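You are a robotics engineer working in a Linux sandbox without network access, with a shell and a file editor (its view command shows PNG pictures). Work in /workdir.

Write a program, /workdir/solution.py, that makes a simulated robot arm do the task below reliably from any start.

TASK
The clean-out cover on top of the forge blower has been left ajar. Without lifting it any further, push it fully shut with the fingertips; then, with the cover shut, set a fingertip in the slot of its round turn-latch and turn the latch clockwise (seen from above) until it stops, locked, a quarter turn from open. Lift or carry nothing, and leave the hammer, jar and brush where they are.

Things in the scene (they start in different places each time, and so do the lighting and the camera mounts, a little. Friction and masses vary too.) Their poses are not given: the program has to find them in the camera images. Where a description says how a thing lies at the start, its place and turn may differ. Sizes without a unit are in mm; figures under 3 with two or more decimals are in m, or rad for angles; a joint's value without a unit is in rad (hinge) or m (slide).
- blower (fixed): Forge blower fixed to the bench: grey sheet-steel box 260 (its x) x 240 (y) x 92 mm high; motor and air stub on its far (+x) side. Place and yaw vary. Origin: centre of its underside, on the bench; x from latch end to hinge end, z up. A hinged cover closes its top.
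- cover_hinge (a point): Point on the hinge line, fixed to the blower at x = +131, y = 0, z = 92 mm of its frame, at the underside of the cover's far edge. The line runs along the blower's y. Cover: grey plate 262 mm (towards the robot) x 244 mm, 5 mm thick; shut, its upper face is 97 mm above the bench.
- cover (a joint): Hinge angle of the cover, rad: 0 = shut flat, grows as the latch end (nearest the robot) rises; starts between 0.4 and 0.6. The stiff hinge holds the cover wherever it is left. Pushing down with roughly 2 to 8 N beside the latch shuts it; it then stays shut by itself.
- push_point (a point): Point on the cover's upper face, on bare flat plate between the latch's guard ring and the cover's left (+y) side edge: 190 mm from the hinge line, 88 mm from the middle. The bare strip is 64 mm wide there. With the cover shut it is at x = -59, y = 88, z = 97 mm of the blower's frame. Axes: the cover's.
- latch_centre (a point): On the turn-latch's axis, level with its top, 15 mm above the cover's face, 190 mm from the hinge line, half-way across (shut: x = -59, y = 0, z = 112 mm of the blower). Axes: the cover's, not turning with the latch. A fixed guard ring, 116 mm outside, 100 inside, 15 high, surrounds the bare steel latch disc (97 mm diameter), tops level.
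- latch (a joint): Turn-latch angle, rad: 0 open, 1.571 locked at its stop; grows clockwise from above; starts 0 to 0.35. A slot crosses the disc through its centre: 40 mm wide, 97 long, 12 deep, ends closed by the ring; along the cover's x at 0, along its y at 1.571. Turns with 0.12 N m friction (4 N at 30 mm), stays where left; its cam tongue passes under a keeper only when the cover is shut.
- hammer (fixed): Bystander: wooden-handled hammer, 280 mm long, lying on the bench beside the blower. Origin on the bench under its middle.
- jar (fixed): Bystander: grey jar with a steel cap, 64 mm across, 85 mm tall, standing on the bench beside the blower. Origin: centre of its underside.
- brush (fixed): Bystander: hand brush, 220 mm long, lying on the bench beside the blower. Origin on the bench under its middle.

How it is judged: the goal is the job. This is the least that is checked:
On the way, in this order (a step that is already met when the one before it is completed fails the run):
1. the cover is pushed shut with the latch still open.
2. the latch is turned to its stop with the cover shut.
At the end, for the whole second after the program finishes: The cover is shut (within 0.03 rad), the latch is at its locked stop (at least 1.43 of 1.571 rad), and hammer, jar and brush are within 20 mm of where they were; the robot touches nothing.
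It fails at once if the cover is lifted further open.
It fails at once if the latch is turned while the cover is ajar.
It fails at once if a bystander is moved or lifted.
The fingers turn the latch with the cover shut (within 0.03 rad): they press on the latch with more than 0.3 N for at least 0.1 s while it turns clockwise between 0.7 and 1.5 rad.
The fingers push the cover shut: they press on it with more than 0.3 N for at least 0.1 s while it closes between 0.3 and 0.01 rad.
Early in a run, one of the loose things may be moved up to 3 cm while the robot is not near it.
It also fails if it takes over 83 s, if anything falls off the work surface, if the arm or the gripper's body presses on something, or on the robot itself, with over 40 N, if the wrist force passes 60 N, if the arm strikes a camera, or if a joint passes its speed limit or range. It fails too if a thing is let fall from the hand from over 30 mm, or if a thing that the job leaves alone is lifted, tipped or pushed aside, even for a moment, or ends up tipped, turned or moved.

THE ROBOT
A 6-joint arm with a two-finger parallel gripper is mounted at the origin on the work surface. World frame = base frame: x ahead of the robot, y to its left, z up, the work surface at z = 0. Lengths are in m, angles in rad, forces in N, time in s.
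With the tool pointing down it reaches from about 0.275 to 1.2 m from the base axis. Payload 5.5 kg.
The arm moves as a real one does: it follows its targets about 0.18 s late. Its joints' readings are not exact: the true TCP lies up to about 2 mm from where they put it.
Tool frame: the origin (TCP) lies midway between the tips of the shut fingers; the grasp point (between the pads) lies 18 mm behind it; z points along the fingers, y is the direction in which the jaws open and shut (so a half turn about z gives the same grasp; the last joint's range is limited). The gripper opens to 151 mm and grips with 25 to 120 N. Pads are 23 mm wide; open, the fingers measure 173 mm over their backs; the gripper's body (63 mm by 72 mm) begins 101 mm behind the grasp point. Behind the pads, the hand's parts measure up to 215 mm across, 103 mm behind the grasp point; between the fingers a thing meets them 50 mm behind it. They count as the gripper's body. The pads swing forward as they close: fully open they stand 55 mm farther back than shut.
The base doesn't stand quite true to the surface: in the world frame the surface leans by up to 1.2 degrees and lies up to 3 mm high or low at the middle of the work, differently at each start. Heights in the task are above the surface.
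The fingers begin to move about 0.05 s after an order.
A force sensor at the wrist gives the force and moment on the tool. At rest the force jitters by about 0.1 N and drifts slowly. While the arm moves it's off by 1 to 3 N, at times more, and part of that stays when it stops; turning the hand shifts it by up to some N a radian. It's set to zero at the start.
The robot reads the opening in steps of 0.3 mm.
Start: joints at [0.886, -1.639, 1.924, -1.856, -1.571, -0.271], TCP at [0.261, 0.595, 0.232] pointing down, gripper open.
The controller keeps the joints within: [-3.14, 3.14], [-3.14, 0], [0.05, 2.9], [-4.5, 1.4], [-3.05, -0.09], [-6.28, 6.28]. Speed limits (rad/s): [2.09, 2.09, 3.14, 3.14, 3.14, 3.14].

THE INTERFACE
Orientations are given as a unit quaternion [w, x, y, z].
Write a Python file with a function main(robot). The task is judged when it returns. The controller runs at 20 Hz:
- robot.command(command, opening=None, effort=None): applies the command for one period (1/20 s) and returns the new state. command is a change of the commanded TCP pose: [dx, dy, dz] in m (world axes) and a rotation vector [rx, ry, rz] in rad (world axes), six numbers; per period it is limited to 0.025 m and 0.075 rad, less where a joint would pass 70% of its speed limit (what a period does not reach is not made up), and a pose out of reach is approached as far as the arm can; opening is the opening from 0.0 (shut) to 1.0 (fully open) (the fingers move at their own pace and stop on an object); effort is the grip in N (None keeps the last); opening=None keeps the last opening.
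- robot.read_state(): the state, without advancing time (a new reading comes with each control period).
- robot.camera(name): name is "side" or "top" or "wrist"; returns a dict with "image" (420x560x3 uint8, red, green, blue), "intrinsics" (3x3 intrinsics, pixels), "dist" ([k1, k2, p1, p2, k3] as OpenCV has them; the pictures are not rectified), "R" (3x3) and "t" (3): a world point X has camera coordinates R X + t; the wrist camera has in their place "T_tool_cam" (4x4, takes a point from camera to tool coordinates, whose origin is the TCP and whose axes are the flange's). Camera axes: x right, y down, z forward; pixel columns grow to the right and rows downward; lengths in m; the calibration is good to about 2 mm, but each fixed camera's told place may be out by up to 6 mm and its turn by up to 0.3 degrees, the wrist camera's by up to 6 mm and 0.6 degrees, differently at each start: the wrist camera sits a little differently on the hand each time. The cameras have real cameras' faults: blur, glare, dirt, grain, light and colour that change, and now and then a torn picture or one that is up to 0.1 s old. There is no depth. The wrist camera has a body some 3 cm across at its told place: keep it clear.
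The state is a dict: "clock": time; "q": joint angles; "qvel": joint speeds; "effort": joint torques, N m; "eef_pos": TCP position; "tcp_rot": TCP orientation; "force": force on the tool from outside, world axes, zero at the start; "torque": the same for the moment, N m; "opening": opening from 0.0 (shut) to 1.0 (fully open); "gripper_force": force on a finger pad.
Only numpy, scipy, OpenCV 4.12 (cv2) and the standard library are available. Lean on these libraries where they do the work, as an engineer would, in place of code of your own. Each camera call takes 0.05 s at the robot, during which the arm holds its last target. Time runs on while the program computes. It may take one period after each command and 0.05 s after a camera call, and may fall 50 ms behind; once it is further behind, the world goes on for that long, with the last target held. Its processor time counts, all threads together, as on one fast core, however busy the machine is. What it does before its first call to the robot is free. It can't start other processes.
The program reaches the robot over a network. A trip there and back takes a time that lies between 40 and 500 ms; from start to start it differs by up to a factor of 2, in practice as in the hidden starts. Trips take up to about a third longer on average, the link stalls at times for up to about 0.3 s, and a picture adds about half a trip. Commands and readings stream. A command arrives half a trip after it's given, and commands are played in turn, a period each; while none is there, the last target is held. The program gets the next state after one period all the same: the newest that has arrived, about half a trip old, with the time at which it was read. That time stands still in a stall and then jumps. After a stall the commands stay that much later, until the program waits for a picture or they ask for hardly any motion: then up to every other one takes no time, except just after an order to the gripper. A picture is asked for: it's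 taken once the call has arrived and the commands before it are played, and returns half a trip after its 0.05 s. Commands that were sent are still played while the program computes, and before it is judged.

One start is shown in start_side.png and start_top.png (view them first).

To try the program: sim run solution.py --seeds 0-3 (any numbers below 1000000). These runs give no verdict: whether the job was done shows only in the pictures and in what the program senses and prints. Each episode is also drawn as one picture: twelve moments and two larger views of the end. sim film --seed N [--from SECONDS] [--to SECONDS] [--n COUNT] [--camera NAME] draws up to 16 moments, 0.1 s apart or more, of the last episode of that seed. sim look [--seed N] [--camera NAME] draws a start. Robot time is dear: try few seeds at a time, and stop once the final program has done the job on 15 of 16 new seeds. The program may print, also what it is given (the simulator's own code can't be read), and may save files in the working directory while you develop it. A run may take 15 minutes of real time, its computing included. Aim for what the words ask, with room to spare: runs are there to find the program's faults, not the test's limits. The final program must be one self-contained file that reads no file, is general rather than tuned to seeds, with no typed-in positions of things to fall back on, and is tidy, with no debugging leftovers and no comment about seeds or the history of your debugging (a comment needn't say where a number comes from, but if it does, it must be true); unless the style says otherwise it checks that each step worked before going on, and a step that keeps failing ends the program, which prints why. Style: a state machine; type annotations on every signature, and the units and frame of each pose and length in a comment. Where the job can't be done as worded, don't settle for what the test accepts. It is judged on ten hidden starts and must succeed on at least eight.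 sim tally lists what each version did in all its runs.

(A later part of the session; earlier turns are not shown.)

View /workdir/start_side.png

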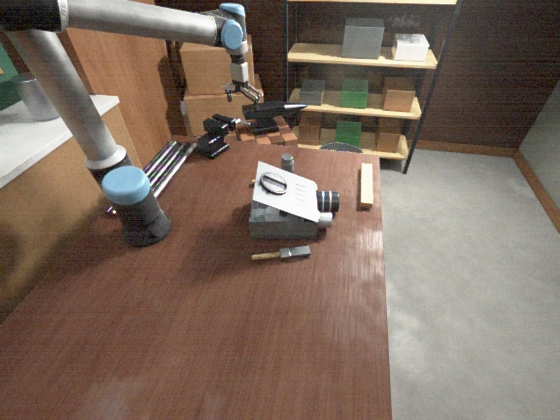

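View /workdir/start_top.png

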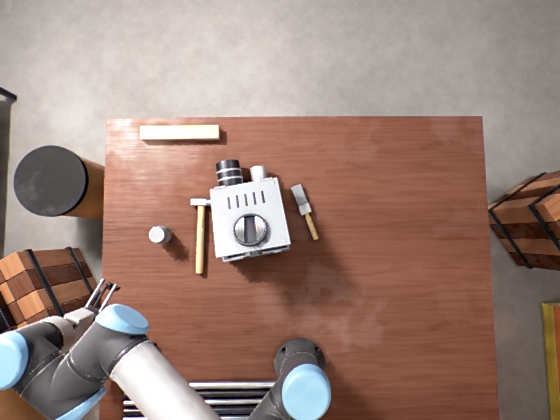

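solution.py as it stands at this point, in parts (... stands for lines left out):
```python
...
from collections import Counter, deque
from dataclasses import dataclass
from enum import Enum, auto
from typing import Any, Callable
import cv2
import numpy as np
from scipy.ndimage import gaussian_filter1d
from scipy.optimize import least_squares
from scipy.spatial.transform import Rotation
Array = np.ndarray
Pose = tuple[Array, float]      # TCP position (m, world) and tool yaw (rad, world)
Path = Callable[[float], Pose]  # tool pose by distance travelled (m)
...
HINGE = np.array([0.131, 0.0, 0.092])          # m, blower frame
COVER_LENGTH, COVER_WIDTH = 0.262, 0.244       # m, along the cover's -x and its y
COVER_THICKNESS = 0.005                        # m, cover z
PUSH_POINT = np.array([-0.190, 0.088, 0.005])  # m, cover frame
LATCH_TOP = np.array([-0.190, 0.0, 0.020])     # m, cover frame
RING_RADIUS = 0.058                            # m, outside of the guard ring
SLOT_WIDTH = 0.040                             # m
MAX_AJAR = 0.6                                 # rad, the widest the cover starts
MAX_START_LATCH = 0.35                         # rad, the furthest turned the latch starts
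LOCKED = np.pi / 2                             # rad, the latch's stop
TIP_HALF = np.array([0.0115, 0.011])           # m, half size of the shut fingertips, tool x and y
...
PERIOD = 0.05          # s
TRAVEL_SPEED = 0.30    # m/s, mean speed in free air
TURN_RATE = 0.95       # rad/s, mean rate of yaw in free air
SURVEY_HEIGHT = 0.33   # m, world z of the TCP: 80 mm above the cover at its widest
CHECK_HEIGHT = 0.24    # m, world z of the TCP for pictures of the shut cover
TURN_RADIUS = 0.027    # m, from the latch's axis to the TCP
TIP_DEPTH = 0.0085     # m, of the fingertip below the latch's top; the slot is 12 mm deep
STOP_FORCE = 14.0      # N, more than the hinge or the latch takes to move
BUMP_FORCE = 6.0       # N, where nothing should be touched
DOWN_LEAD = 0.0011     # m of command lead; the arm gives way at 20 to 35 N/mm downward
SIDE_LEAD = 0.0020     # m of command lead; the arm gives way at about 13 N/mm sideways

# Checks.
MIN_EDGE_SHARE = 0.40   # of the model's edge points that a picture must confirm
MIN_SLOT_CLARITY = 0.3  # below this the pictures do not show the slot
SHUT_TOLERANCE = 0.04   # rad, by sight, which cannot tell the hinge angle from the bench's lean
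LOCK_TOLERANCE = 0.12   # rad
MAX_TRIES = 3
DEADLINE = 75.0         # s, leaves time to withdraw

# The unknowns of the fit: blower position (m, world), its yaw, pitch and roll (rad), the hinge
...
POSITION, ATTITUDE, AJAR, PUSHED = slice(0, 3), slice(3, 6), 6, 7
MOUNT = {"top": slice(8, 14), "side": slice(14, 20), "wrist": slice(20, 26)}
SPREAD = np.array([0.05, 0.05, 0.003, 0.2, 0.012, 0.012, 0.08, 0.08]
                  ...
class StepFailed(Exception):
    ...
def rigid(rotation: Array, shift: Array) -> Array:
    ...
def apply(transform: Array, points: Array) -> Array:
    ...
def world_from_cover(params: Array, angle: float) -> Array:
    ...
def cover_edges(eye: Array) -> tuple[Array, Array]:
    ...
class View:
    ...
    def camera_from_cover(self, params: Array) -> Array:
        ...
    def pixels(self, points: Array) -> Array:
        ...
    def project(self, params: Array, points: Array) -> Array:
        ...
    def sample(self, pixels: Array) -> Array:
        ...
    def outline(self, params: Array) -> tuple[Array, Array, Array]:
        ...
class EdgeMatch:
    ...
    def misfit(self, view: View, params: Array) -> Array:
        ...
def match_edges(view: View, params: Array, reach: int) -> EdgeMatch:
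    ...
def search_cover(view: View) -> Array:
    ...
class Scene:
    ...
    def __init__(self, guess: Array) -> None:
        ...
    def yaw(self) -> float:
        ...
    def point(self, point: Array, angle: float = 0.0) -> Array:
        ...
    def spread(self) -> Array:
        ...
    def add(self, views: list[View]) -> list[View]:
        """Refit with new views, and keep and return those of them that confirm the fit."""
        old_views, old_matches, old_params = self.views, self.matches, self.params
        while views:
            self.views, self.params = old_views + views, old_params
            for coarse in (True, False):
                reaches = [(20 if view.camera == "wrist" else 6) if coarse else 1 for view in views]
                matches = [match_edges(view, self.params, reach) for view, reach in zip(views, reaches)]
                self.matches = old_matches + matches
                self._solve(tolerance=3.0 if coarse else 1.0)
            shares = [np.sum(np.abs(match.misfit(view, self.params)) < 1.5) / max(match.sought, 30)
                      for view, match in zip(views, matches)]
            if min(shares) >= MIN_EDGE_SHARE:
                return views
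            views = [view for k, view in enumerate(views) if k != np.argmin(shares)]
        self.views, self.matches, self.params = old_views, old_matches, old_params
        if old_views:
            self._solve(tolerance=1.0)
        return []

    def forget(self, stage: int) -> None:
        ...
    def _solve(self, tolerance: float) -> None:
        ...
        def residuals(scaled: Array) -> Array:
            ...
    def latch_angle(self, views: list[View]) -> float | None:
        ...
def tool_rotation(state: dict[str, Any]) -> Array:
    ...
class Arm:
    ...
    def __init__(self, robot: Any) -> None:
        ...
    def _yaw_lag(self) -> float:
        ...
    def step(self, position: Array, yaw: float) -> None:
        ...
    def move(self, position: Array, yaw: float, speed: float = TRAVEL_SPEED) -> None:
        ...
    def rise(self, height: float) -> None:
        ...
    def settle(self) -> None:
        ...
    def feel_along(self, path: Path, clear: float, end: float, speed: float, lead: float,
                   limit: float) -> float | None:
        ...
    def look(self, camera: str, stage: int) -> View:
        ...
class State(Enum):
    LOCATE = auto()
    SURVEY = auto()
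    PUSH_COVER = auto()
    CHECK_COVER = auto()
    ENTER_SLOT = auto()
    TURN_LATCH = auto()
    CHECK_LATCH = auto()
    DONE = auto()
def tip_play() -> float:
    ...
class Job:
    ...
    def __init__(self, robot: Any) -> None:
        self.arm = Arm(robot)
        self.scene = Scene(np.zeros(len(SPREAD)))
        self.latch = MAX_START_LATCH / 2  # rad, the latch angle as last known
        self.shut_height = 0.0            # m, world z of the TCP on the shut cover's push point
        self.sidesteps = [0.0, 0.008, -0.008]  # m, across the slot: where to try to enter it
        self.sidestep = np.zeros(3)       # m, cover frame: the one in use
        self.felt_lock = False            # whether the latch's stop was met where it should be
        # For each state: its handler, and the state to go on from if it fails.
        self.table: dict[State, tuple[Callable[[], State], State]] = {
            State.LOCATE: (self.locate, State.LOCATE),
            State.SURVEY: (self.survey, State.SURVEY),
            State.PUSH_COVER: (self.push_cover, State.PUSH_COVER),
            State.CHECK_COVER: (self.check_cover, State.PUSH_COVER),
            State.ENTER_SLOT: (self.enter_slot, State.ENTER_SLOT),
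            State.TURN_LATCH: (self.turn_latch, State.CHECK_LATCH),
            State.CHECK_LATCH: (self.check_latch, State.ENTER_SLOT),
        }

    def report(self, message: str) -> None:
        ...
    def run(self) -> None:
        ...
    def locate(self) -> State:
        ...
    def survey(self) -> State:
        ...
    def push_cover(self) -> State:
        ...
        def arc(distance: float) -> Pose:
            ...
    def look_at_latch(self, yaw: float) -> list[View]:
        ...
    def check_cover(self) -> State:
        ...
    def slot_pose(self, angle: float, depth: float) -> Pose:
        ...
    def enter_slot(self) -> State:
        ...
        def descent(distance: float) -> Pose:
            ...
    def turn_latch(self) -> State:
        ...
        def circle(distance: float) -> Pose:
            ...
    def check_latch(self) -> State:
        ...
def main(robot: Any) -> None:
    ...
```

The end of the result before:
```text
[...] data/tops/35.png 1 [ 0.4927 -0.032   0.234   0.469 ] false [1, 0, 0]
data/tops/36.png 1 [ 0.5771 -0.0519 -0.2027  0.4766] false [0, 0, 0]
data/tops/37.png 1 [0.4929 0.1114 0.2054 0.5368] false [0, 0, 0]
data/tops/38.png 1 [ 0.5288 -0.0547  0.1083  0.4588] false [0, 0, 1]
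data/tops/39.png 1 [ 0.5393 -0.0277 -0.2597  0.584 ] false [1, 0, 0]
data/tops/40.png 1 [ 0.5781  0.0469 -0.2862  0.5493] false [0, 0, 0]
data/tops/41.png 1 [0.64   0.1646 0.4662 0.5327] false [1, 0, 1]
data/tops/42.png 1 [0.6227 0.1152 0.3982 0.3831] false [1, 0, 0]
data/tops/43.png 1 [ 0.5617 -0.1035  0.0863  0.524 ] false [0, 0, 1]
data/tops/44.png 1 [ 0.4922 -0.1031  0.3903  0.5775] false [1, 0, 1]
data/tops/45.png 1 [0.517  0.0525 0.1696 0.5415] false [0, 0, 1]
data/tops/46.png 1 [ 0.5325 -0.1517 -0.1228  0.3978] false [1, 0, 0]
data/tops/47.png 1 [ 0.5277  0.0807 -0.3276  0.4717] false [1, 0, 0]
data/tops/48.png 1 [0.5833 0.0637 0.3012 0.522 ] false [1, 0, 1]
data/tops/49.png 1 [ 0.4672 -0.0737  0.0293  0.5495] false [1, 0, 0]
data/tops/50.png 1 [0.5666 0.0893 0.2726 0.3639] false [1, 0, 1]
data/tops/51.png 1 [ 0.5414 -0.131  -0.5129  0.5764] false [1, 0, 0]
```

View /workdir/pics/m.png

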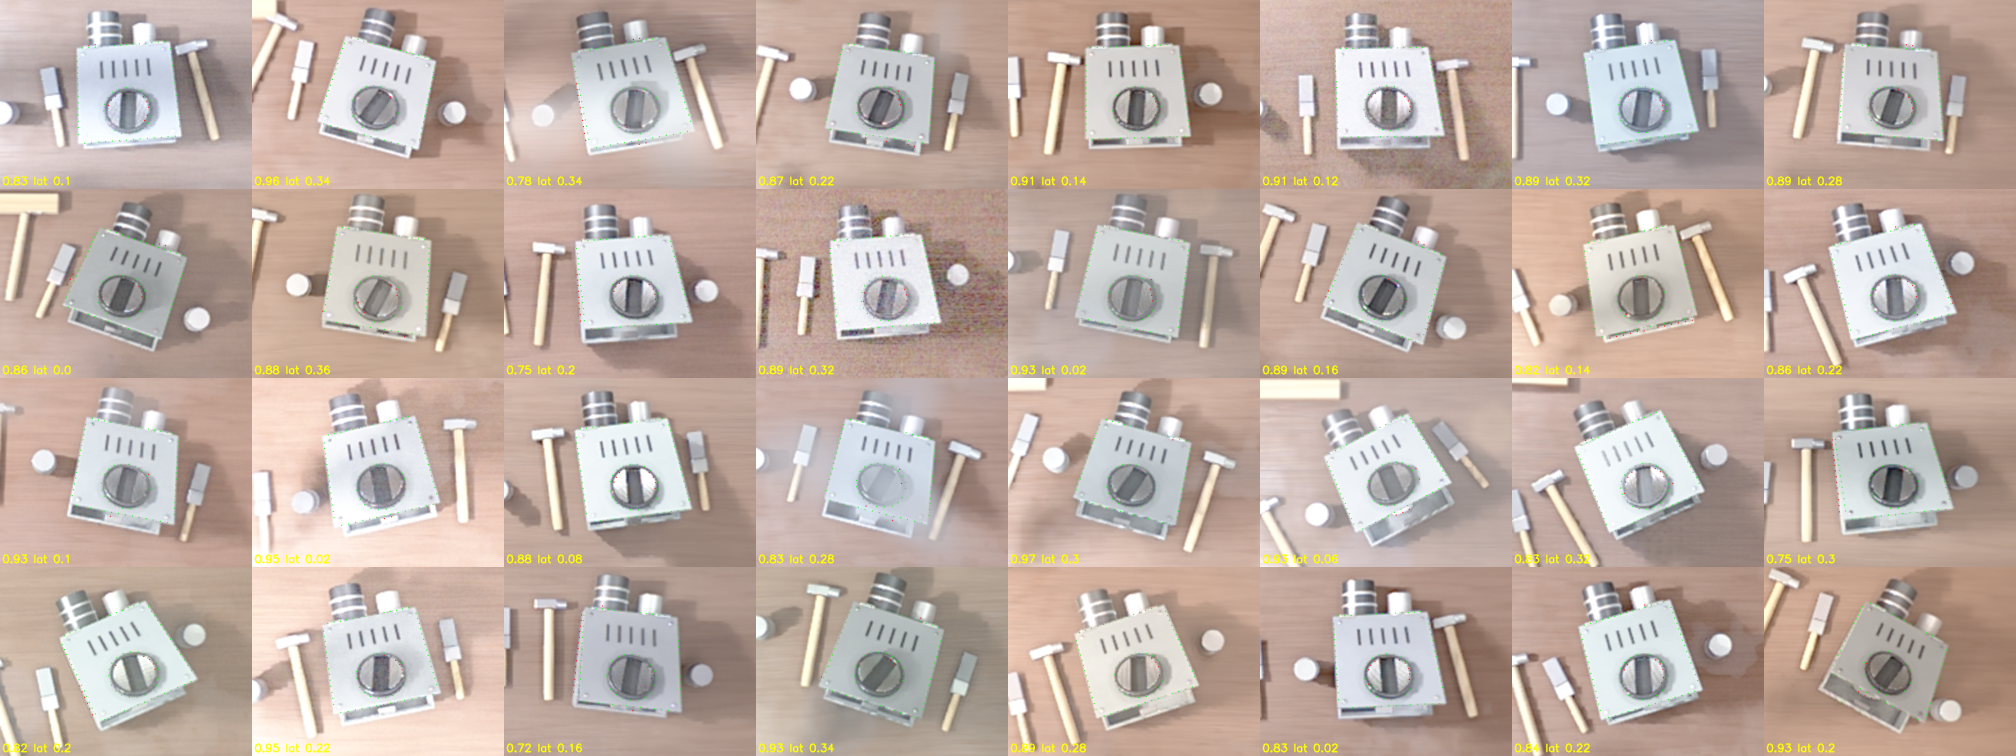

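```bash
cd /workdir; python3 - <<'E'
s=open('solution.py').read()
def rep(a,b):
    global s
    assert s.count(a)==1,a
    s=s.replace(a,b)
rep("MIN_EDGE_SHARE = 0.40   # of the model's edge points that a picture must confirm\n",
 'MIN_EDGE_SHARE = {"top": 0.58, "side": 0.55, "wrist": 0.40}  # of the edge points a view must confirm\n')
rep('''            shares = [np.sum(np.abs(match.misfit(view, self.params)) < 1.5) / max(match.sought, 30)
                      for view, match in zip(views, matches)]
            if min(shares) >= MIN_EDGE_SHARE:
                return views
            views = [view for k, view in enumerate(views) if k != np.argmin(shares)]''',
'''            surplus = [np.sum(np.abs(match.misfit(view, self.params)) < 1.5) / max(match.sought, 30)
                       - MIN_EDGE_SHARE[view.camera] for view, match in zip(views, matches)]
            if min(surplus) >= 0:
                return views
            views = [view for k, view in enumerate(views) if k != np.argmin(surplus)]''')
rep('''        self.latch = MAX_START_LATCH / 2  # rad, the latch angle as last known
        self.shut_height = 0.0            # m, world z of the TCP on the shut cover's push point
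        self.sidesteps = [0.0, 0.008, -0.008]  # m, across the slot: where to try to enter it
        self.sidestep = np.zeros(3)       # m, cover frame: the one in use
        self.felt_lock = False            # whether''','''        self.latch = MAX_START_LATCH / 2       # rad, the latch angle as last known
        self.shut_height = 0.0                 # m, world z of the TCP on the shut cover's push point
        self.sidesteps = [0.0, 0.008, -0.008]  # m, across the slot: where to try to enter it
        self.sidestep = np.zeros(3)            # m, cover frame: the one in use
        self.felt_lock = False                 # whether''')
open('solution.py','w').write(s)
E
cat solution.py > dev/blind.py; cat >> dev/blind.py <<'E'

class _Blind:
    def __init__(s,r): s.r=r; s.read_state=r.read_state; s.command=r.command
    def camera(s,n):
        c=s.r.camera(n)
        if n=='wrist': c['image']=c['image']*0
        return c
def main(robot): Job(_Blind(robot)).run()
E
sim run dev/blind.py --seeds 3; sed -n '25,70p;300,600p' solution.py; awk 'length>112' solution.py
```

```text
seed 3: ran (55.14 s, 1.55 s of it while the program computed)
  peaks (forces smoothed over 0.04 s; joint_speed as a share of its limit): {'wrist_N': 29.29, 'joint_speed': 0.48}
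  printed:
     13.8 s  blower at (0.522, -0.166) m, yaw -0.07, cover 0.51, latch 0.26 rad; 0 of 3 wrist views used
     32.4 s  cover at its stop, -4.5 mm from the expected height
     35.2 s  cover seen at -0.014 rad
     41.7 s  fingertip in the slot
     50.8 s  latch at its stop, 1.54 rad by the fingertip's place
     53.6 s  latch seen at 1.60 rad
     53.6 s  DONE: the cover is shut and the latch is locked
seed 3 drawn, picture: /workdir/pics/film_9_3.png
1 run
Path = Callable[[float], Pose]  # tool pose by distance travelled (m)

# The blower and the fingers.
HINGE = np.array([0.131, 0.0, 0.092])          # m, blower frame
COVER_LENGTH, COVER_WIDTH = 0.262, 0.244       # m, along the cover's -x and its y
COVER_THICKNESS = 0.005                        # m, cover z
PUSH_POINT = np.array([-0.190, 0.088, 0.005])  # m, cover frame
LATCH_TOP = np.array([-0.190, 0.0, 0.020])     # m, cover frame
RING_RADIUS = 0.058                            # m, outside of the guard ring
SLOT_WIDTH = 0.040                             # m
MAX_AJAR = 0.6                                 # rad, the widest the cover starts
MAX_START_LATCH = 0.35                         # rad, the furthest turned the latch starts
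LOCKED = np.pi / 2                             # rad, the latch's stop
TIP_HALF = np.array([0.0115, 0.011])           # m, half size of the shut fingertips, tool x and y

# Motion.
PERIOD = 0.05          # s
TRAVEL_SPEED = 0.30    # m/s, mean speed in free air
TURN_RATE = 0.95       # rad/s, mean rate of yaw in free air
SURVEY_HEIGHT = 0.33   # m, world z of the TCP: 80 mm above the cover at its widest
CHECK_HEIGHT = 0.24    # m, world z of the TCP for pictures of the shut cover
TURN_RADIUS = 0.027    # m, from the latch's axis to the TCP
TIP_DEPTH = 0.0085     # m, of the fingertip below the latch's top; the slot is 12 mm deep
STOP_FORCE = 14.0      # N, more than the hinge or the latch takes to move
BUMP_FORCE = 6.0       # N, where nothing should be touched
DOWN_LEAD = 0.0011     # m of command lead; the arm gives way at 20 to 35 N/mm downward
SIDE_LEAD = 0.0020     # m of command lead; the arm gives way at about 13 N/mm sideways

# Checks.
MIN_EDGE_SHARE = {"top": 0.58, "side": 0.55, "wrist": 0.40}  # of the edge points a view must confirm
MIN_SLOT_CLARITY = 0.3  # below this the pictures do not show the slot
SHUT_TOLERANCE = 0.04   # rad, by sight, which cannot tell the hinge angle from the bench's lean
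LOCK_TOLERANCE = 0.12   # rad
MAX_TRIES = 3
DEADLINE = 75.0         # s, leaves time to withdraw

# The unknowns of the fit: blower position (m, world), its yaw, pitch and roll (rad), the hinge
# angle before and after the push (rad), and each camera's mounting error (rotation vector in rad
# and shift in m, both in the camera's frame). SPREAD holds their prior standard deviations.
POSITION, ATTITUDE, AJAR, PUSHED = slice(0, 3), slice(3, 6), 6, 7
MOUNT = {"top": slice(8, 14), "side": slice(14, 20), "wrist": slice(20, 26)}
SPREAD = np.array([0.05, 0.05, 0.003, 0.2, 0.012, 0.012, 0.08, 0.08]
                  + 2 * ([0.003] * 3 + [0.0035] * 3) + [0.006] * 3 + [0.0035] * 3)


class StepFailed(Exception):
        walls = np.abs(np.abs(across[:, 0]) - SLOT_WIDTH / 2) < 0.0045  # m, in the latch's own axes
        cos, sin = np.cos(angles)[:, None, None], np.sin(angles)[:, None, None]
        points = LATCH_TOP + np.stack([along * cos + across * sin, across * cos - along * sin,
                                       np.zeros_like(along * cos)], axis=-1)
        score = np.zeros(len(angles))
        for view in views:
            grey = view.sample(view.project(self.params, points)).mean(axis=-1)
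            slope = gaussian_filter1d(grey.mean(axis=2), 1.2, axis=1, order=1)
            score += np.sum(slope[:, walls] ** 2, axis=1) * (1.0 if view.camera == "wrist" else 0.5)
        best = np.argmax(gaussian_filter1d(score, 1.0))
        elsewhere = np.abs(np.sin(angles - angles[best])) > 0.35
        clarity = 1 - (score[elsewhere].max() + 2.0) / (score[best] + 2.0)
        return float(angles[best]) if clarity > MIN_SLOT_CLARITY else None


# ---------------------------------------------------------------------------------------- motion

def tool_rotation(state: dict[str, Any]) -> Array:
    """The 3x3 rotation from tool axes to world axes."""
    return Rotation.from_quat(state["tcp_rot"], scalar_first=True).as_matrix()


class Arm:
    """Commands the downward-pointing tool by position and yaw, and takes pictures."""

    def __init__(self, robot: Any) -> None:
        self.robot = robot
        self.state = robot.read_state()
        self.position = np.array(self.state["eef_pos"])  # m, world: the commanded TCP
        self.yaw = 0.0                                   # rad, world: the commanded tool yaw
        self.yaw -= self._yaw_lag()
        self.opening = 1.0

    def _yaw_lag(self) -> float:
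        """Commanded less measured tool yaw (rad)."""
        axis = tool_rotation(self.state)[:, 0]
        return float((self.yaw - np.arctan2(axis[1], axis[0]) + np.pi) % (2 * np.pi) - np.pi)

    def step(self, position: Array, yaw: float) -> None:
        """Command a nearby pose (m and rad, world) for one period."""
        self.state = self.robot.command([*(position - self.position), 0.0, 0.0, yaw - self.yaw], self.opening)
        self.position, self.yaw = np.array(position), yaw

    def move(self, position: Array, yaw: float, speed: float = TRAVEL_SPEED) -> None:
        """Command a smooth straight move to a pose (m and rad, world) at a mean speed (m/s)."""
        start, start_yaw = self.position, self.yaw
        duration = max(np.linalg.norm(position - start) / speed, abs(yaw - start_yaw) / TURN_RATE)
        for share in np.linspace(0, 1, int(duration / PERIOD) + 7)[1:]:
            eased = share * share * (3 - 2 * share)
            self.step(start + eased * (position - start), start_yaw + eased * (yaw - start_yaw))

    def rise(self, height: float) -> None:
        """Go straight up to a height (m, world z), unless already above it."""
        if self.position[2] < height:
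            self.move(np.array([*self.position[:2], height]), self.yaw)

    def settle(self) -> None:
        """Wait until the arm and the fingers have arrived where they were sent."""
        for _ in range(int(4.0 / PERIOD)):
            if (np.linalg.norm(self.position - self.state["eef_pos"]) < 5e-4 and abs(self._yaw_lag()) < 3e-3
                    and abs(self.state["opening"] - self.opening) < 0.02):
                return
            self.step(self.position, self.yaw)
        self.position, self.yaw = np.array(self.state["eef_pos"]), self.yaw - self._yaw_lag()
        raise StepFailed("the arm or the fingers did not arrive where they were sent")

    def feel_along(self, path: Path, clear: float, end: float, speed: float, lead: float,
                   limit: float) -> float | None:
        """Follow a path until limit (N) resists or it stalls; return how far (m) that was, or None.

        The arm must be settled in free air at the path's start. Up to the distance clear (m) it
        runs at speed (m/s). From there to end (m) the command stays within lead (m) of the reported
        TCP, which bounds the force on a rigid stop however late the readings are.
        """
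        free_force = np.array(self.state["force"])  # N, world
        distance = 0.0                              # m along the path, commanded
        recent: deque[float] = deque(maxlen=int(2.0 / PERIOD))
        while self.state["clock"] < DEADLINE:
            heading = path(distance + 1e-4)[0] - path(distance)[0]
            heading /= np.linalg.norm(heading)
            resistance = float((free_force - self.state["force"]) @ heading)  # N
            lag = float((self.position - self.state["eef_pos"]) @ heading)    # m
            recent.append(distance)
            stalled = len(recent) == recent.maxlen and distance - recent[0] < lead / 5
            if resistance > limit or (stalled and resistance > limit / 2):
                return distance - lag
            if distance >= end and lag < lead / 2:
                return None
            allowed = max(clear - distance, min(lead - lag, lead / 12))
            distance = min(distance + float(np.clip(allowed, 0.0, speed * PERIOD)), end)
            self.step(*path(distance))
        raise StepFailed("the time ran out during a guarded move")

    def look(self, camera: str, stage: int) -> View:
        """Take a picture; for the wrist camera the arm must be settled."""
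        shot = self.robot.camera(camera)
        self.state = self.robot.read_state()
        intrinsics = np.array(shot["intrinsics"])
        image = cv2.undistort(shot["image"], intrinsics, np.array(shot["dist"]))
        image = np.sqrt(255.0 * (image.astype(np.float32) + 2.0))
        if camera != "wrist":
            return View(camera, image, intrinsics, rigid(shot["R"], shot["t"]), len(image) - 5, stage)
        world_from_camera = rigid(tool_rotation(self.state), self.state["eef_pos"]) @ shot["T_tool_cam"]
        free_rows = 280 if self.opening else 225
        return View(camera, image, intrinsics, np.linalg.inv(world_from_camera), free_rows, stage)


# --------------------------------------------------------------------------------- state machine

class State(Enum):
    LOCATE = auto()
    SURVEY = auto()
    PUSH_COVER = auto()
    CHECK_COVER = auto()
    ENTER_SLOT = auto()
    TURN_LATCH = auto()
    CHECK_LATCH = auto()
    DONE = auto()


def tip_play() -> float:
    """The angle (rad) by which the latch trails the fingertip whose outer corner drives it."""
    corner = TIP_HALF + [TURN_RADIUS, 0.0]  # m, from the latch's axis, tool x and y
    return float(np.arcsin(SLOT_WIDTH / 2 / np.linalg.norm(corner)) - np.arctan2(corner[1], corner[0]))


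class Job:
    """Each state's handler returns the next state, or raises StepFailed."""

    def __init__(self, robot: Any) -> None:
        self.arm = Arm(robot)
        self.scene = Scene(np.zeros(len(SPREAD)))
        self.latch = MAX_START_LATCH / 2       # rad, the latch angle as last known
        self.shut_height = 0.0                 # m, world z of the TCP on the shut cover's push point
        self.sidesteps = [0.0, 0.008, -0.008]  # m, across the slot: where to try to enter it
        self.sidestep = np.zeros(3)            # m, cover frame: the one in use
        self.felt_lock = False                 # whether the latch's stop was met where it should be
        # For each state: its handler, and the state to go on from if it fails.
        self.table: dict[State, tuple[Callable[[], State], State]] = {
            State.LOCATE: (self.locate, State.LOCATE),
            State.SURVEY: (self.survey, State.SURVEY),
            State.PUSH_COVER: (self.push_cover, State.PUSH_COVER),
            State.CHECK_COVER: (self.check_cover, State.PUSH_COVER),
            State.ENTER_SLOT: (self.enter_slot, State.ENTER_SLOT),
            State.TURN_LATCH: (self.turn_latch, State.CHECK_LATCH),
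            State.CHECK_LATCH: (self.check_latch, State.ENTER_SLOT),
        }

    def report(self, message: str) -> None:
        print(f"{self.arm.state['clock']:5.1f} s  {message}")

    def run(self) -> None:
        state = State.LOCATE
        failures: Counter[State] = Counter()
        while state is not State.DONE:
            if self.arm.state["clock"] > DEADLINE:
                self.arm.rise(CHECK_HEIGHT)
                self.report(f"GIVING UP: no time is left for {state.name}")
                return
            handler, retry = self.table[state]
            try:
                state = handler()
            except StepFailed as failure:
                self.report(f"{state.name} failed: {failure}")
                self.arm.rise(CHECK_HEIGHT)
                failures[state] += 1
                if failures[state] >= MAX_TRIES:
                    self.report(f"GIVING UP: {state.name} failed {MAX_TRIES} times")
                    return
                state = retry
        self.report("DONE: the cover is shut and the latch is locked")

    def locate(self) -> State:
        """Find the blower in the fixed cameras."""
        top, side = self.arm.look("top", AJAR), self.arm.look("side", AJAR)
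        self.scene = Scene(search_cover(top))
        if not any(view is top for view in self.scene.add([top, side])):
            raise StepFailed("the cover's outline was not found in the top camera")
        return State.SURVEY

    def survey(self) -> State:
        """Look from above at three tool yaws, which tells the wrist camera's error from the pose."""
        arm, scene = self.arm, self.scene
        middle = scene.point(np.array([-0.6 * COVER_LENGTH, 0.0, 0.0]))  # m, world
        arm.rise(SURVEY_HEIGHT)
        views = []
        for yaw in scene.yaw + np.array([np.pi / 2, 0.0, -np.pi / 2]):
            arm.move(np.array([*middle[:2], SURVEY_HEIGHT]), yaw)
            arm.settle()
            views.append(arm.look("wrist", AJAR))
        used = scene.add(views)
        if len({view.camera for view in scene.views}) < 2:
            raise StepFailed("no second camera confirms the blower's place")
        latch = scene.latch_angle(scene.views)
        if latch is not None:
            self.latch = float(np.clip(latch, 0.0, MAX_START_LATCH))
        x, y, _ = scene.params[POSITION]  # m, world
        self.report(f"blower at ({x:.3f}, {y:.3f}) m, yaw {scene.yaw:.2f}, cover {scene.params[AJAR]:.2f}, "
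                    f"latch {self.latch:.2f} rad; {len(used)} of {len(views)} wrist views used")
        return State.PUSH_COVER

    def push_cover(self) -> State:
        """Follow the push point's arc with the shut fingers, down to the hard stop."""
        arm, scene = self.arm, self.scene
        scene.forget(PUSHED)
        radius = -PUSH_POINT[0]                                 # m, from the hinge line
        start_angle = min(scene.params[AJAR], MAX_AJAR) + 0.15  # rad
        to_shut = start_angle * radius                          # m along the arc
        margin = 0.003 + 2.5 * scene.spread()[2]                # m, either side of the expected stop

        def arc(distance: float) -> Pose:
            return scene.point(PUSH_POINT, start_angle - distance / radius), scene.yaw

        arm.opening = 0.0
        start = arc(0.0)[0]  # m, world
        arm.move(np.array([*start[:2], max(arm.position[2], start[2])]), scene.yaw)
        arm.move(*arc(0.0))
        arm.settle()
        stop = arm.feel_along(arc, to_shut - margin, to_shut + margin + 0.002, speed=0.04,
                              lead=DOWN_LEAD, limit=STOP_FORCE)
        self.shut_height = float(arm.state["eef_pos"][2])
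        arm.rise(arm.position[2] + 0.04)
        if stop is None:
            raise StepFailed("the cover met no stop")
        if stop < to_shut - margin:
            raise StepFailed(f"the cover stuck {1e3 * (to_shut - stop):.0f} mm short of shut")
        self.report(f"cover at its stop, {1e3 * (to_shut - stop):+.1f} mm from the expected height")
        return State.CHECK_COVER

    def look_at_latch(self, yaw: float) -> list[View]:
        """Wrist and side views of the shut cover, at a tool yaw (rad, world), the latch in sight."""
        setback = 0.05 * np.array([np.cos(yaw), np.sin(yaw)])  # m, world x and y
        self.arm.move(np.array([*(self.scene.point(LATCH_TOP)[:2] - setback), CHECK_HEIGHT]), yaw)
        self.arm.settle()
        return [self.arm.look("wrist", PUSHED), self.arm.look("side", PUSHED)]

    def check_cover(self) -> State:
        """See that the cover stayed shut when the fingers left it."""
        used = self.scene.add(self.look_at_latch(self.scene.yaw))
        angle = self.scene.params[PUSHED]  # rad
        if not used:
            self.report("the pictures do not show the cover; it is shut by touch alone")
        elif angle > SHUT_TOLERANCE:
            raise StepFailed(f"the cover is still {angle:.3f} rad ajar")
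        else:
            self.report(f"cover seen at {angle:+.3f} rad")
        return State.ENTER_SLOT

    def slot_pose(self, angle: float, depth: float) -> Pose:
        """The fingertip in the slot's near half at a latch angle (rad), depth (m) below its top."""
        along = np.array([np.cos(angle), -np.sin(angle), 0.0])  # cover frame
        position = self.scene.point(LATCH_TOP - TURN_RADIUS * along + self.sidestep)
        position[2] += self.shut_height - self.scene.point(PUSH_POINT)[2] - depth
        return position, self.scene.yaw - angle

    def enter_slot(self) -> State:
        """Lower the shut fingertips into the slot, feeling for the latch's top on the way."""
        arm = self.arm
        margin = 0.0025  # m, either side of the latch's top
        self.sidestep = self.sidesteps[0] * np.array([np.sin(self.latch), np.cos(self.latch), 0.0])

        def descent(distance: float) -> Pose:
            return self.slot_pose(self.latch, distance - margin)

        arm.move(*self.slot_pose(self.latch, -0.025))
        arm.move(*descent(0.0), speed=0.06)
        arm.settle()
        bump = arm.feel_along(descent, 0.0, 2 * margin, speed=0.01, lead=DOWN_LEAD, limit=BUMP_FORCE)
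        if bump is not None:
            self.sidesteps.append(self.sidesteps.pop(0))
            raise StepFailed("the fingertip met the latch's top")
        arm.move(*self.slot_pose(self.latch, TIP_DEPTH), speed=0.02)
        arm.settle()
        self.report("fingertip in the slot")
        return State.TURN_LATCH

    def turn_latch(self) -> State:
        """Carry the fingertip clockwise round the latch's axis, to the hard stop."""
        arm, start_angle = self.arm, self.latch
        to_lock = (LOCKED + tip_play() - start_angle) * TURN_RADIUS  # m along the circle
        doubt = 2.0 * self.scene.spread()[:2].max() + abs(self.sidesteps[0])  # m
        margin = 0.004 + doubt  # m, either side of the expected stop
        self.felt_lock = False

        def circle(distance: float) -> Pose:
            return self.slot_pose(start_angle + distance / TURN_RADIUS, TIP_DEPTH)

        stop = arm.feel_along(circle, to_lock - margin, to_lock + margin, speed=0.012,
                              lead=SIDE_LEAD, limit=STOP_FORCE)
        reached = to_lock + margin if stop is None else stop  # m along the circle
        arm.move(*circle(max(reached - 0.6 * tip_play() * TURN_RADIUS, 0.0)))
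        arm.rise(arm.position[2] + 0.04)
        angle = LOCKED + (reached - to_lock) / TURN_RADIUS  # rad
        self.latch = float(np.clip(angle, start_angle, LOCKED))
        if stop is None:
            raise StepFailed("the latch met no stop")
        if stop < to_lock - margin:
            raise StepFailed(f"the latch stuck at about {angle:.2f} rad")
        self.felt_lock = True
        self.report(f"latch at its stop, {angle:.2f} rad by the fingertip's place")
        return State.CHECK_LATCH
```

```bash
cd /workdir; sed -i 's/if distance >= end and lag < lead \/ 2:/if distance >= end and (lag < lead \/ 2 or stalled):/; s/gives way at 20 to 35/gives way at roughly 20 to 35/' solution.py; sim run solution.py --seeds 100-103
```

```text
seed 100: ran (46.45 s, 1.38 s of it while the program computed)
  peaks (forces smoothed over 0.04 s; joint_speed as a share of its limit): {'wrist_N': 22.55, 'joint_speed': 0.38}
  printed:
     12.3 s  blower at (0.599, 0.003) m, yaw -0.48, cover 0.49, latch 0.28 rad; 3 of 3 wrist views used
     26.0 s  cover at its stop, +0.9 mm from the expected height
     28.6 s  cover seen at +0.000 rad
     34.7 s  fingertip in the slot
     42.5 s  latch at its stop, 1.60 rad by the fingertip's place
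     44.9 s  latch seen at 1.58 rad
     44.9 s  DONE: the cover is shut and the latch is locked
seed 101: ran (51.23 s, 1.47 s of it while the program computed)
  peaks (forces smoothed over 0.04 s; joint_speed as a share of its limit): {'wrist_N': 25.91, 'joint_speed': 0.41}
  printed:
     13.2 s  blower at (0.591, -0.134) m, yaw -0.18, cover 0.44, latch 0.22 rad; 3 of 3 wrist views used
     30.2 s  cover at its stop, -2.5 mm from the expected height
     33.0 s  cover seen at -0.022 rad
     39.3 s  fingertip in the slot
     46.9 s  latch at its stop, 1.59 rad by the fingertip's place
     49.6 s  latch seen at 1.56 rad
     49.6 s  DONE: the cover is shut and the latch is locked
seed 102: ran (46.83 s, 1.37 s of it while the program computed)
  peaks (forces smoothed over 0.04 s; joint_speed as a share of its limit): {'wrist_N': 24.61, 'joint_speed': 0.41}
  printed:
     12.5 s  blower at (0.572, -0.054) m, yaw -0.40, cover 0.50, latch 0.26 rad; 3 of 3 wrist views used
     26.3 s  cover at its stop, +0.5 mm from the expected height
     29.0 s  cover seen at -0.012 rad
     35.0 s  fingertip in the slot
     42.8 s  latch at its stop, 1.59 rad by the fingertip's place
     45.3 s  latch seen at 1.58 rad
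     45.3 s  DONE: the cover is shut and the latch is locked
seed 103: ran (54.21 s, 1.43 s of it while the program computed)
  peaks (forces smoothed over 0.04 s; joint_speed as a share of its limit): {'wrist_N': 27.44, 'joint_speed': 0.46}
  printed:
     13.6 s  blower at (0.540, -0.149) m, yaw -0.02, cover 0.57, latch 0.22 rad; 3 of 3 wrist views used
     32.2 s  cover at its stop, -3.1 mm from the expected height
     35.1 s  cover seen at -0.010 rad
     41.8 s  fingertip in the slot
     49.7 s  latch at its stop, 1.58 rad by the fingertip's place
     52.6 s  latch seen at 1.58 rad
     52.6 s  DONE: the cover is shut and the latch is locked
seed 100 drawn, picture: /workdir/pics/film_13_100.png
seed 101 drawn, picture: /workdir/pics/film_13_101.png
seed 102 drawn, picture: /workdir/pics/film_13_102.png
seed 103 drawn, picture: /workdir/pics/film_13_103.png
4 run
```

```bash
cd /workdir; sim run solution.py --seeds 104-107
```

View /workdir/pics/film_13_101.png

```text
seed 104: ran (47.47 s, 1.43 s of it while the program computed)
  peaks (forces smoothed over 0.04 s; joint_speed as a share of its limit): {'wrist_N': 23.7, 'joint_speed': 0.38}
  printed:
     12.4 s  blower at (0.570, 0.099) m, yaw -0.31, cover 0.45, latch 0.28 rad; 3 of 3 wrist views used
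     26.3 s  cover at its stop, +0.6 mm from the expected height
     29.1 s  cover seen at +0.007 rad
     35.2 s  fingertip in the slot
     43.5 s  latch at its stop, 1.60 rad by the fingertip's place
     46.0 s  latch seen at 1.58 rad
     46.0 s  DONE: the cover is shut and the latch is locked
seed 105: ran (44.83 s, 1.67 s of it while the program computed)
  peaks (forces smoothed over 0.04 s; joint_speed as a share of its limit): {'wrist_N': 25.9, 'joint_speed': 0.38}
  printed:
     12.3 s  blower at (0.573, 0.063) m, yaw -0.01, cover 0.50, latch 0.22 rad; 3 of 3 wrist views used
     24.7 s  cover at its stop, +2.3 mm from the expected height
     27.1 s  cover seen at +0.009 rad
     33.1 s  fingertip in the slot
     41.0 s  latch at its stop, 1.60 rad by the fingertip's place
     43.4 s  latch seen at 1.58 rad
     43.4 s  DONE: the cover is shut and the latch is locked
seed 106: ran (51.32 s, 1.68 s of it while the program computed)
  peaks (forces smoothed over 0.04 s; joint_speed as a share of its limit): {'wrist_N': 27.28, 'joint_speed': 0.43}
  printed:
     13.8 s  blower at (0.575, -0.133) m, yaw -0.20, cover 0.46, latch 0.18 rad; 3 of 3 wrist views used
     30.2 s  cover at its stop, -3.2 mm from the expected height
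     32.9 s  cover seen at -0.013 rad
     39.3 s  fingertip in the slot
     47.3 s  latch at its stop, 1.59 rad by the fingertip's place
     49.9 s  latch seen at 1.58 rad
     49.9 s  DONE: the cover is shut and the latch is locked
seed 107: ran (44.13 s, 1.56 s of it while the program computed)
  peaks (forces smoothed over 0.04 s; joint_speed as a share of its limit): {'wrist_N': 27.62, 'joint_speed': 0.44}
  printed:
     12.3 s  blower at (0.513, -0.054) m, yaw 0.11, cover 0.46, latch 0.04 rad; 3 of 3 wrist views used
     24.5 s  cover at its stop, +1.6 mm from the expected height
     26.8 s  cover seen at +0.001 rad
     32.7 s  fingertip in the slot
     40.5 s  latch at its stop, 1.60 rad by the fingertip's place
     42.7 s  latch seen at 1.58 rad
     42.7 s  DONE: the cover is shut and the latch is locked
seed 104 drawn, picture: /workdir/pics/film_17_104.png
seed 105 drawn, picture: /workdir/pics/film_17_105.png
seed 106 drawn, picture: /workdir/pics/film_17_106.png
seed 107 drawn, picture: /workdir/pics/film_17_107.png
4 run
```

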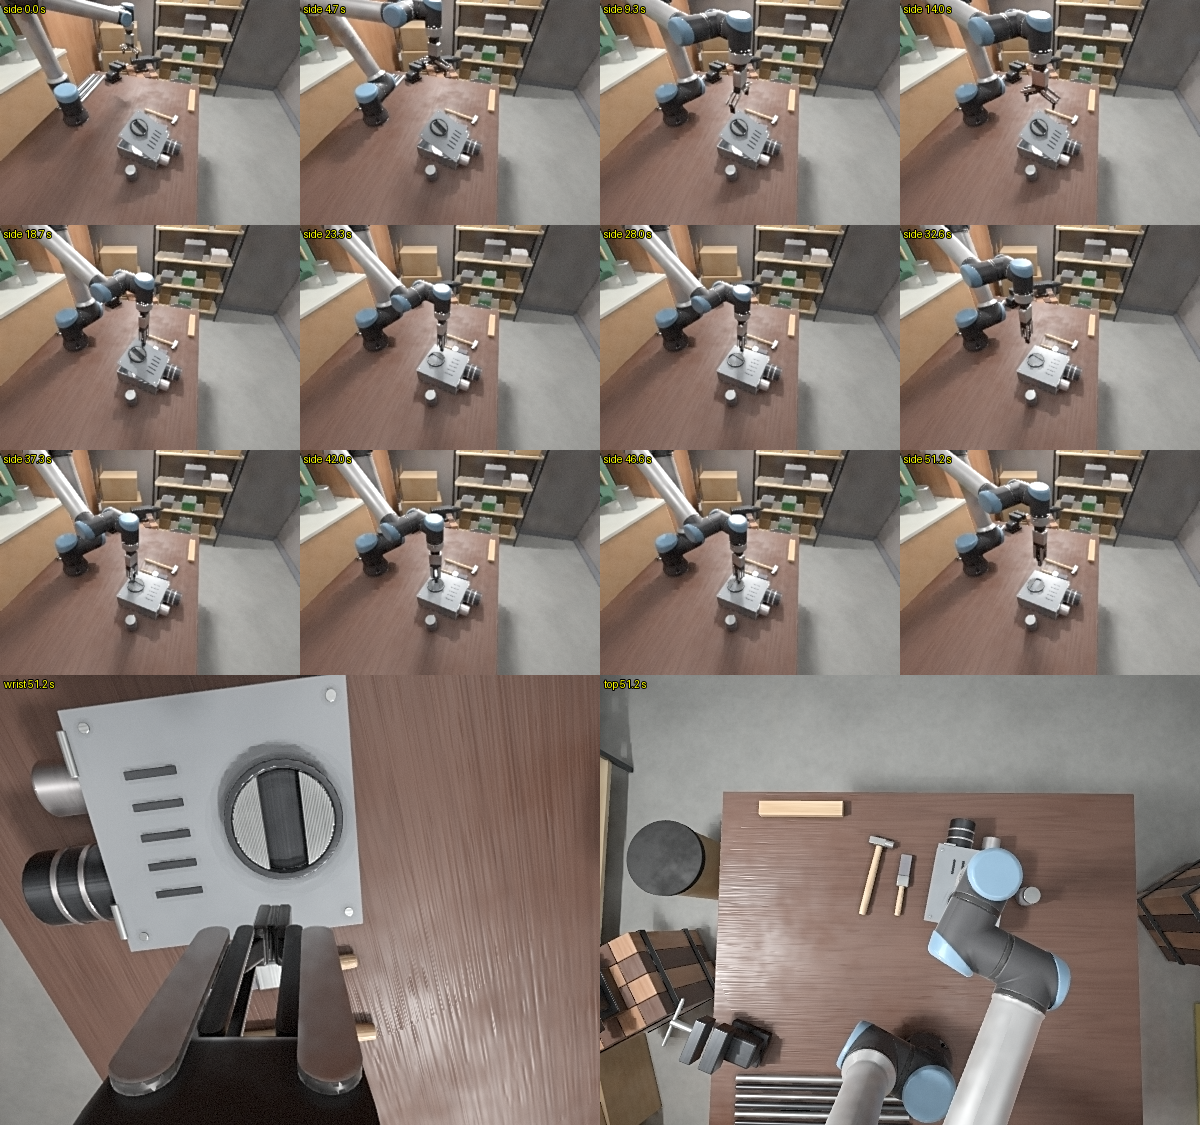

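```bash
cd /workdir; sim run solution.py --seeds 108-111
```

```bash
cd /workdir; sim run solution.py --seeds 112-115; python3 - <<'E'
import cv2,glob,numpy as np
w=[cv2.resize(cv2.imread(glob.glob(f'pics/film_*_{s}.png')[0])[675:],None,fx=.42,fy=.42,interpolation=cv2.INTER_AREA) for s in range(100,116)]
cv2.imwrite('pics/m.png',np.vstack([np.hstack(w[i:i+4]) for i in range(0,16,4)]))
E
sim tally
```

View /workdir/pics/m.png

```text
seed 108: ran (46.34 s, 1.2 s of it while the program computed)
  peaks (forces smoothed over 0.04 s; joint_speed as a share of its limit): {'wrist_N': 26.38, 'joint_speed': 0.38}
  printed:
     11.7 s  blower at (0.541, 0.126) m, yaw 0.03, cover 0.52, latch 0.30 rad; 3 of 3 wrist views used
     26.8 s  cover at its stop, +0.3 mm from the expected height
     29.4 s  cover seen at -0.015 rad
     35.3 s  fingertip in the slot
     42.6 s  latch at its stop, 1.59 rad by the fingertip's place
     44.9 s  latch seen at 1.58 rad
     44.9 s  DONE: the cover is shut and the latch is locked
seed 109: ran (50.77 s, 1.6 s of it while the program computed)
  peaks (forces smoothed over 0.04 s; joint_speed as a share of its limit): {'wrist_N': 29.34, 'joint_speed': 0.38}
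  printed:
     13.2 s  blower at (0.518, 0.120) m, yaw 0.05, cover 0.42, latch 0.16 rad; 3 of 3 wrist views used
     28.5 s  cover at its stop, -1.0 mm from the expected height
     31.5 s  cover seen at -0.005 rad
     38.1 s  fingertip in the slot
     46.3 s  latch at its stop, 1.59 rad by the fingertip's place
     49.2 s  latch seen at 1.58 rad
     49.2 s  DONE: the cover is shut and the latch is locked
seed 110: ran (49.1 s, 1.49 s of it while the program computed)
  peaks (forces smoothed over 0.04 s; joint_speed as a share of its limit): {'wrist_N': 27.49, 'joint_speed': 0.38}
  printed:
     12.4 s  blower at (0.610, 0.032) m, yaw 0.07, cover 0.52, latch 0.24 rad; 3 of 3 wrist views used
     28.7 s  cover at its stop, -1.5 mm from the expected height
     31.3 s  cover seen at -0.017 rad
     37.6 s  fingertip in the slot
     45.0 s  latch at its stop, 1.59 rad by the fingertip's place
     47.5 s  latch seen at 1.56 rad
     47.5 s  DONE: the cover is shut and the latch is locked
seed 111: ran (50.98 s, 1.27 s of it while the program computed)
  peaks (forces smoothed over 0.04 s; joint_speed as a share of its limit): {'wrist_N': 25.04, 'joint_speed': 0.39}
  printed:
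     13.5 s  blower at (0.582, 0.003) m, yaw 0.25, cover 0.52, latch 0.26 rad; 3 of 3 wrist views used
     28.6 s  cover at its stop, +2.2 mm from the expected height
     31.6 s  cover seen at +0.006 rad
     38.2 s  fingertip in the slot
     46.5 s  latch at its stop, 1.59 rad by the fingertip's place
     49.4 s  latch seen at 1.58 rad
     49.4 s  DONE: the cover is shut and the latch is locked
seed 108 drawn, picture: /workdir/pics/film_21_108.png
seed 109 drawn, picture: /workdir/pics/film_21_109.png
seed 110 drawn, picture: /workdir/pics/film_21_110.png
seed 111 drawn, picture: /workdir/pics/film_21_111.png
4 run
```

```text
seed 112: ran (49.6 s, 1.23 s of it while the program computed)
  peaks (forces smoothed over 0.04 s; joint_speed as a share of its limit): {'wrist_N': 27.05, 'joint_speed': 0.38}
  printed:
     11.8 s  blower at (0.496, 0.154) m, yaw -0.29, cover 0.57, latch 0.26 rad; 3 of 3 wrist views used
     29.0 s  cover at its stop, -4.4 mm from the expected height
     31.8 s  cover seen at -0.017 rad
     38.1 s  fingertip in the slot
     45.7 s  latch at its stop, 1.59 rad by the fingertip's place
     48.1 s  latch seen at 1.58 rad
     48.1 s  DONE: the cover is shut and the latch is locked
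seed 113: ran (42.54 s, 1.42 s of it while the program computed)
  peaks (forces smoothed over 0.04 s; joint_speed as a share of its limit): {'wrist_N': 27.05, 'joint_speed': 0.44}
  printed:
     11.5 s  blower at (0.502, 0.022) m, yaw 0.37, cover 0.56, latch 0.08 rad; 3 of 3 wrist views used
     23.3 s  cover at its stop, +2.4 mm from the expected height
     25.6 s  cover seen at +0.002 rad
     31.5 s  fingertip in the slot
     38.9 s  latch at its stop, 1.59 rad by the fingertip's place
     41.0 s  latch seen at 1.58 rad
     41.0 s  DONE: the cover is shut and the latch is locked
seed 114: ran (50.94 s, 1.28 s of it while the program computed)
  peaks (forces smoothed over 0.04 s; joint_speed as a share of its limit): {'wrist_N': 28.7, 'joint_speed': 0.44}
  printed:
     13.6 s  blower at (0.587, -0.170) m, yaw -0.08, cover 0.58, latch 0.14 rad; 3 of 3 wrist views used
     29.5 s  cover at its stop, +0.1 mm from the expected height
     32.5 s  cover seen at -0.006 rad
     38.9 s  fingertip in the slot
     46.8 s  latch at its stop, 1.58 rad by the fingertip's place
     49.4 s  latch seen at 1.58 rad
     49.4 s  DONE: the cover is shut and the latch is locked
seed 115: ran (43.13 s, 1.28 s of it while the program computed)
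  peaks (forces smoothed over 0.04 s; joint_speed as a share of its limit): {'wrist_N': 26.04, 'joint_speed': 0.38}
  printed:
     11.5 s  blower at (0.599, 0.124) m, yaw 0.31, cover 0.57, latch 0.30 rad; 3 of 3 wrist views used
     24.1 s  cover at its stop, +2.1 mm from the expected height
     26.4 s  cover seen at -0.000 rad
     32.3 s  fingertip in the slot
     39.4 s  latch at its stop, 1.59 rad by the fingertip's place
     41.6 s  latch seen at 1.58 rad
     41.6 s  DONE: the cover is shut and the latch is locked
seed 112 drawn, picture: /workdir/pics/film_25_112.png
seed 113 drawn, picture: /workdir/pics/film_25_113.png
seed 114 drawn, picture: /workdir/pics/film_25_114.png
seed 115 drawn, picture: /workdir/pics/film_25_115.png
4 run
version 1, dev/probe.py: 1 runs, on seeds 1; peak wrist force 0 N, highest fall 0 mm
version 2, dev/probe2.py: 2 runs, on seeds 1-2; peak wrist force 61 N, highest fall 0 mm
version 3, dev/probe2.py: 1 runs, on seeds 1; peak wrist force 29 N, highest fall 0 mm
version 4, dev/rec.py: 1 runs, on seeds 2; peak wrist force 18 N, highest fall 0 mm
version 5, dev/rec.py: 3 runs, on seeds 5-6,12; peak wrist force 26 N, highest fall 0 mm
version 6, dev/blind.py: 1 runs, on seeds 3; peak wrist force 29 N, highest fall 0 mm
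version 7, solution.py as it stands: 16 runs, on seeds 100-115; peak wrist force 29 N, highest fall 0 mm
```

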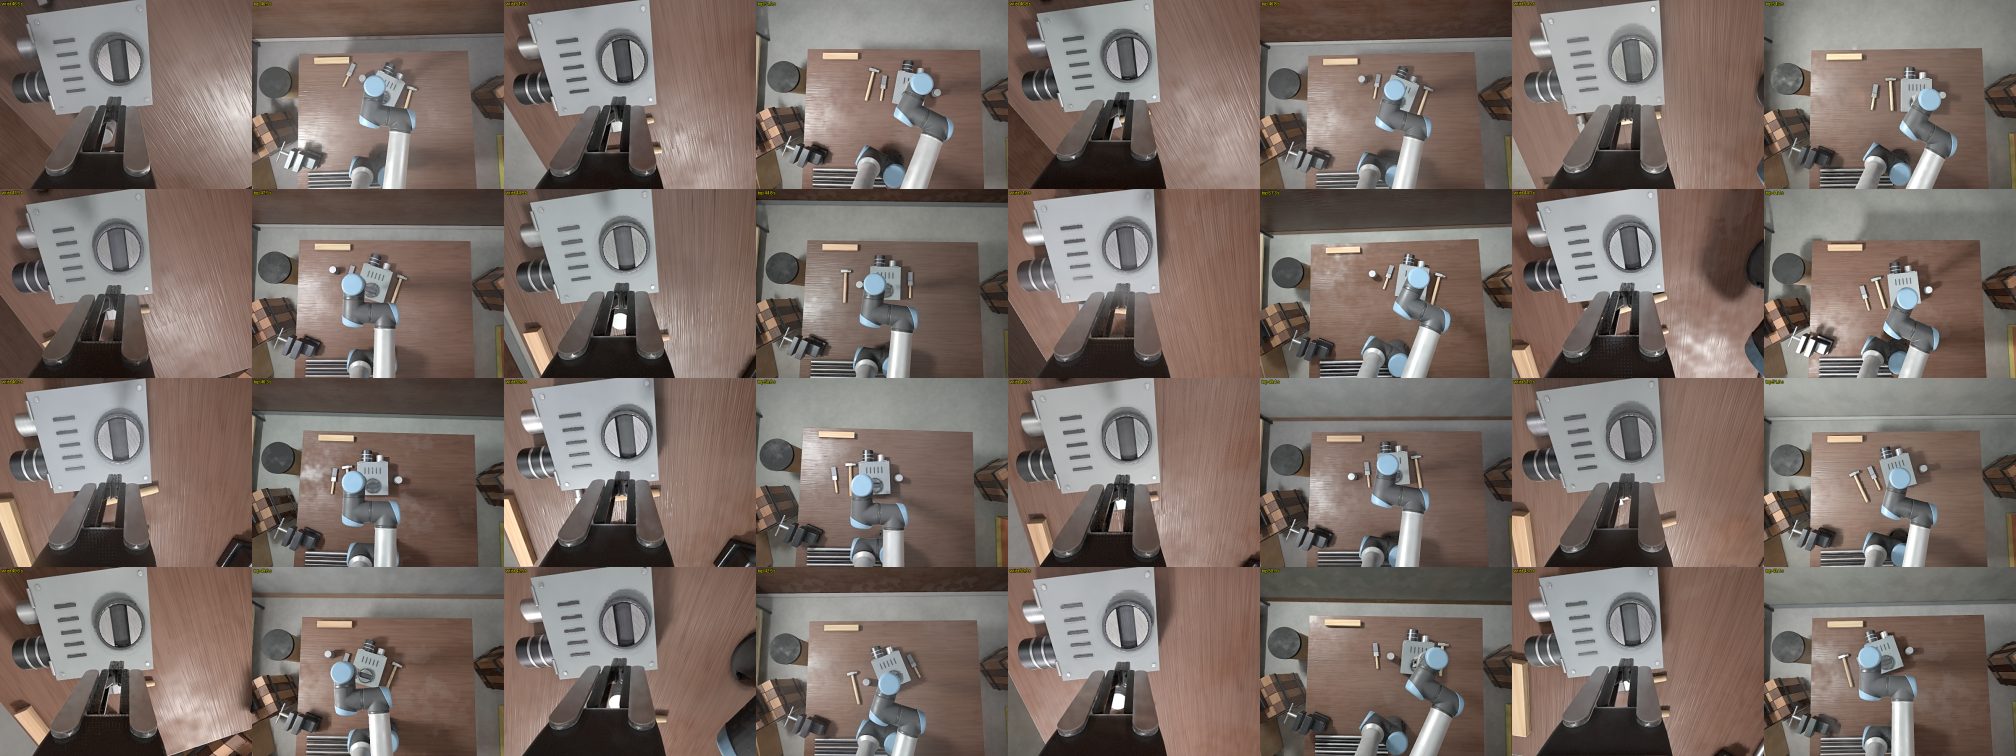

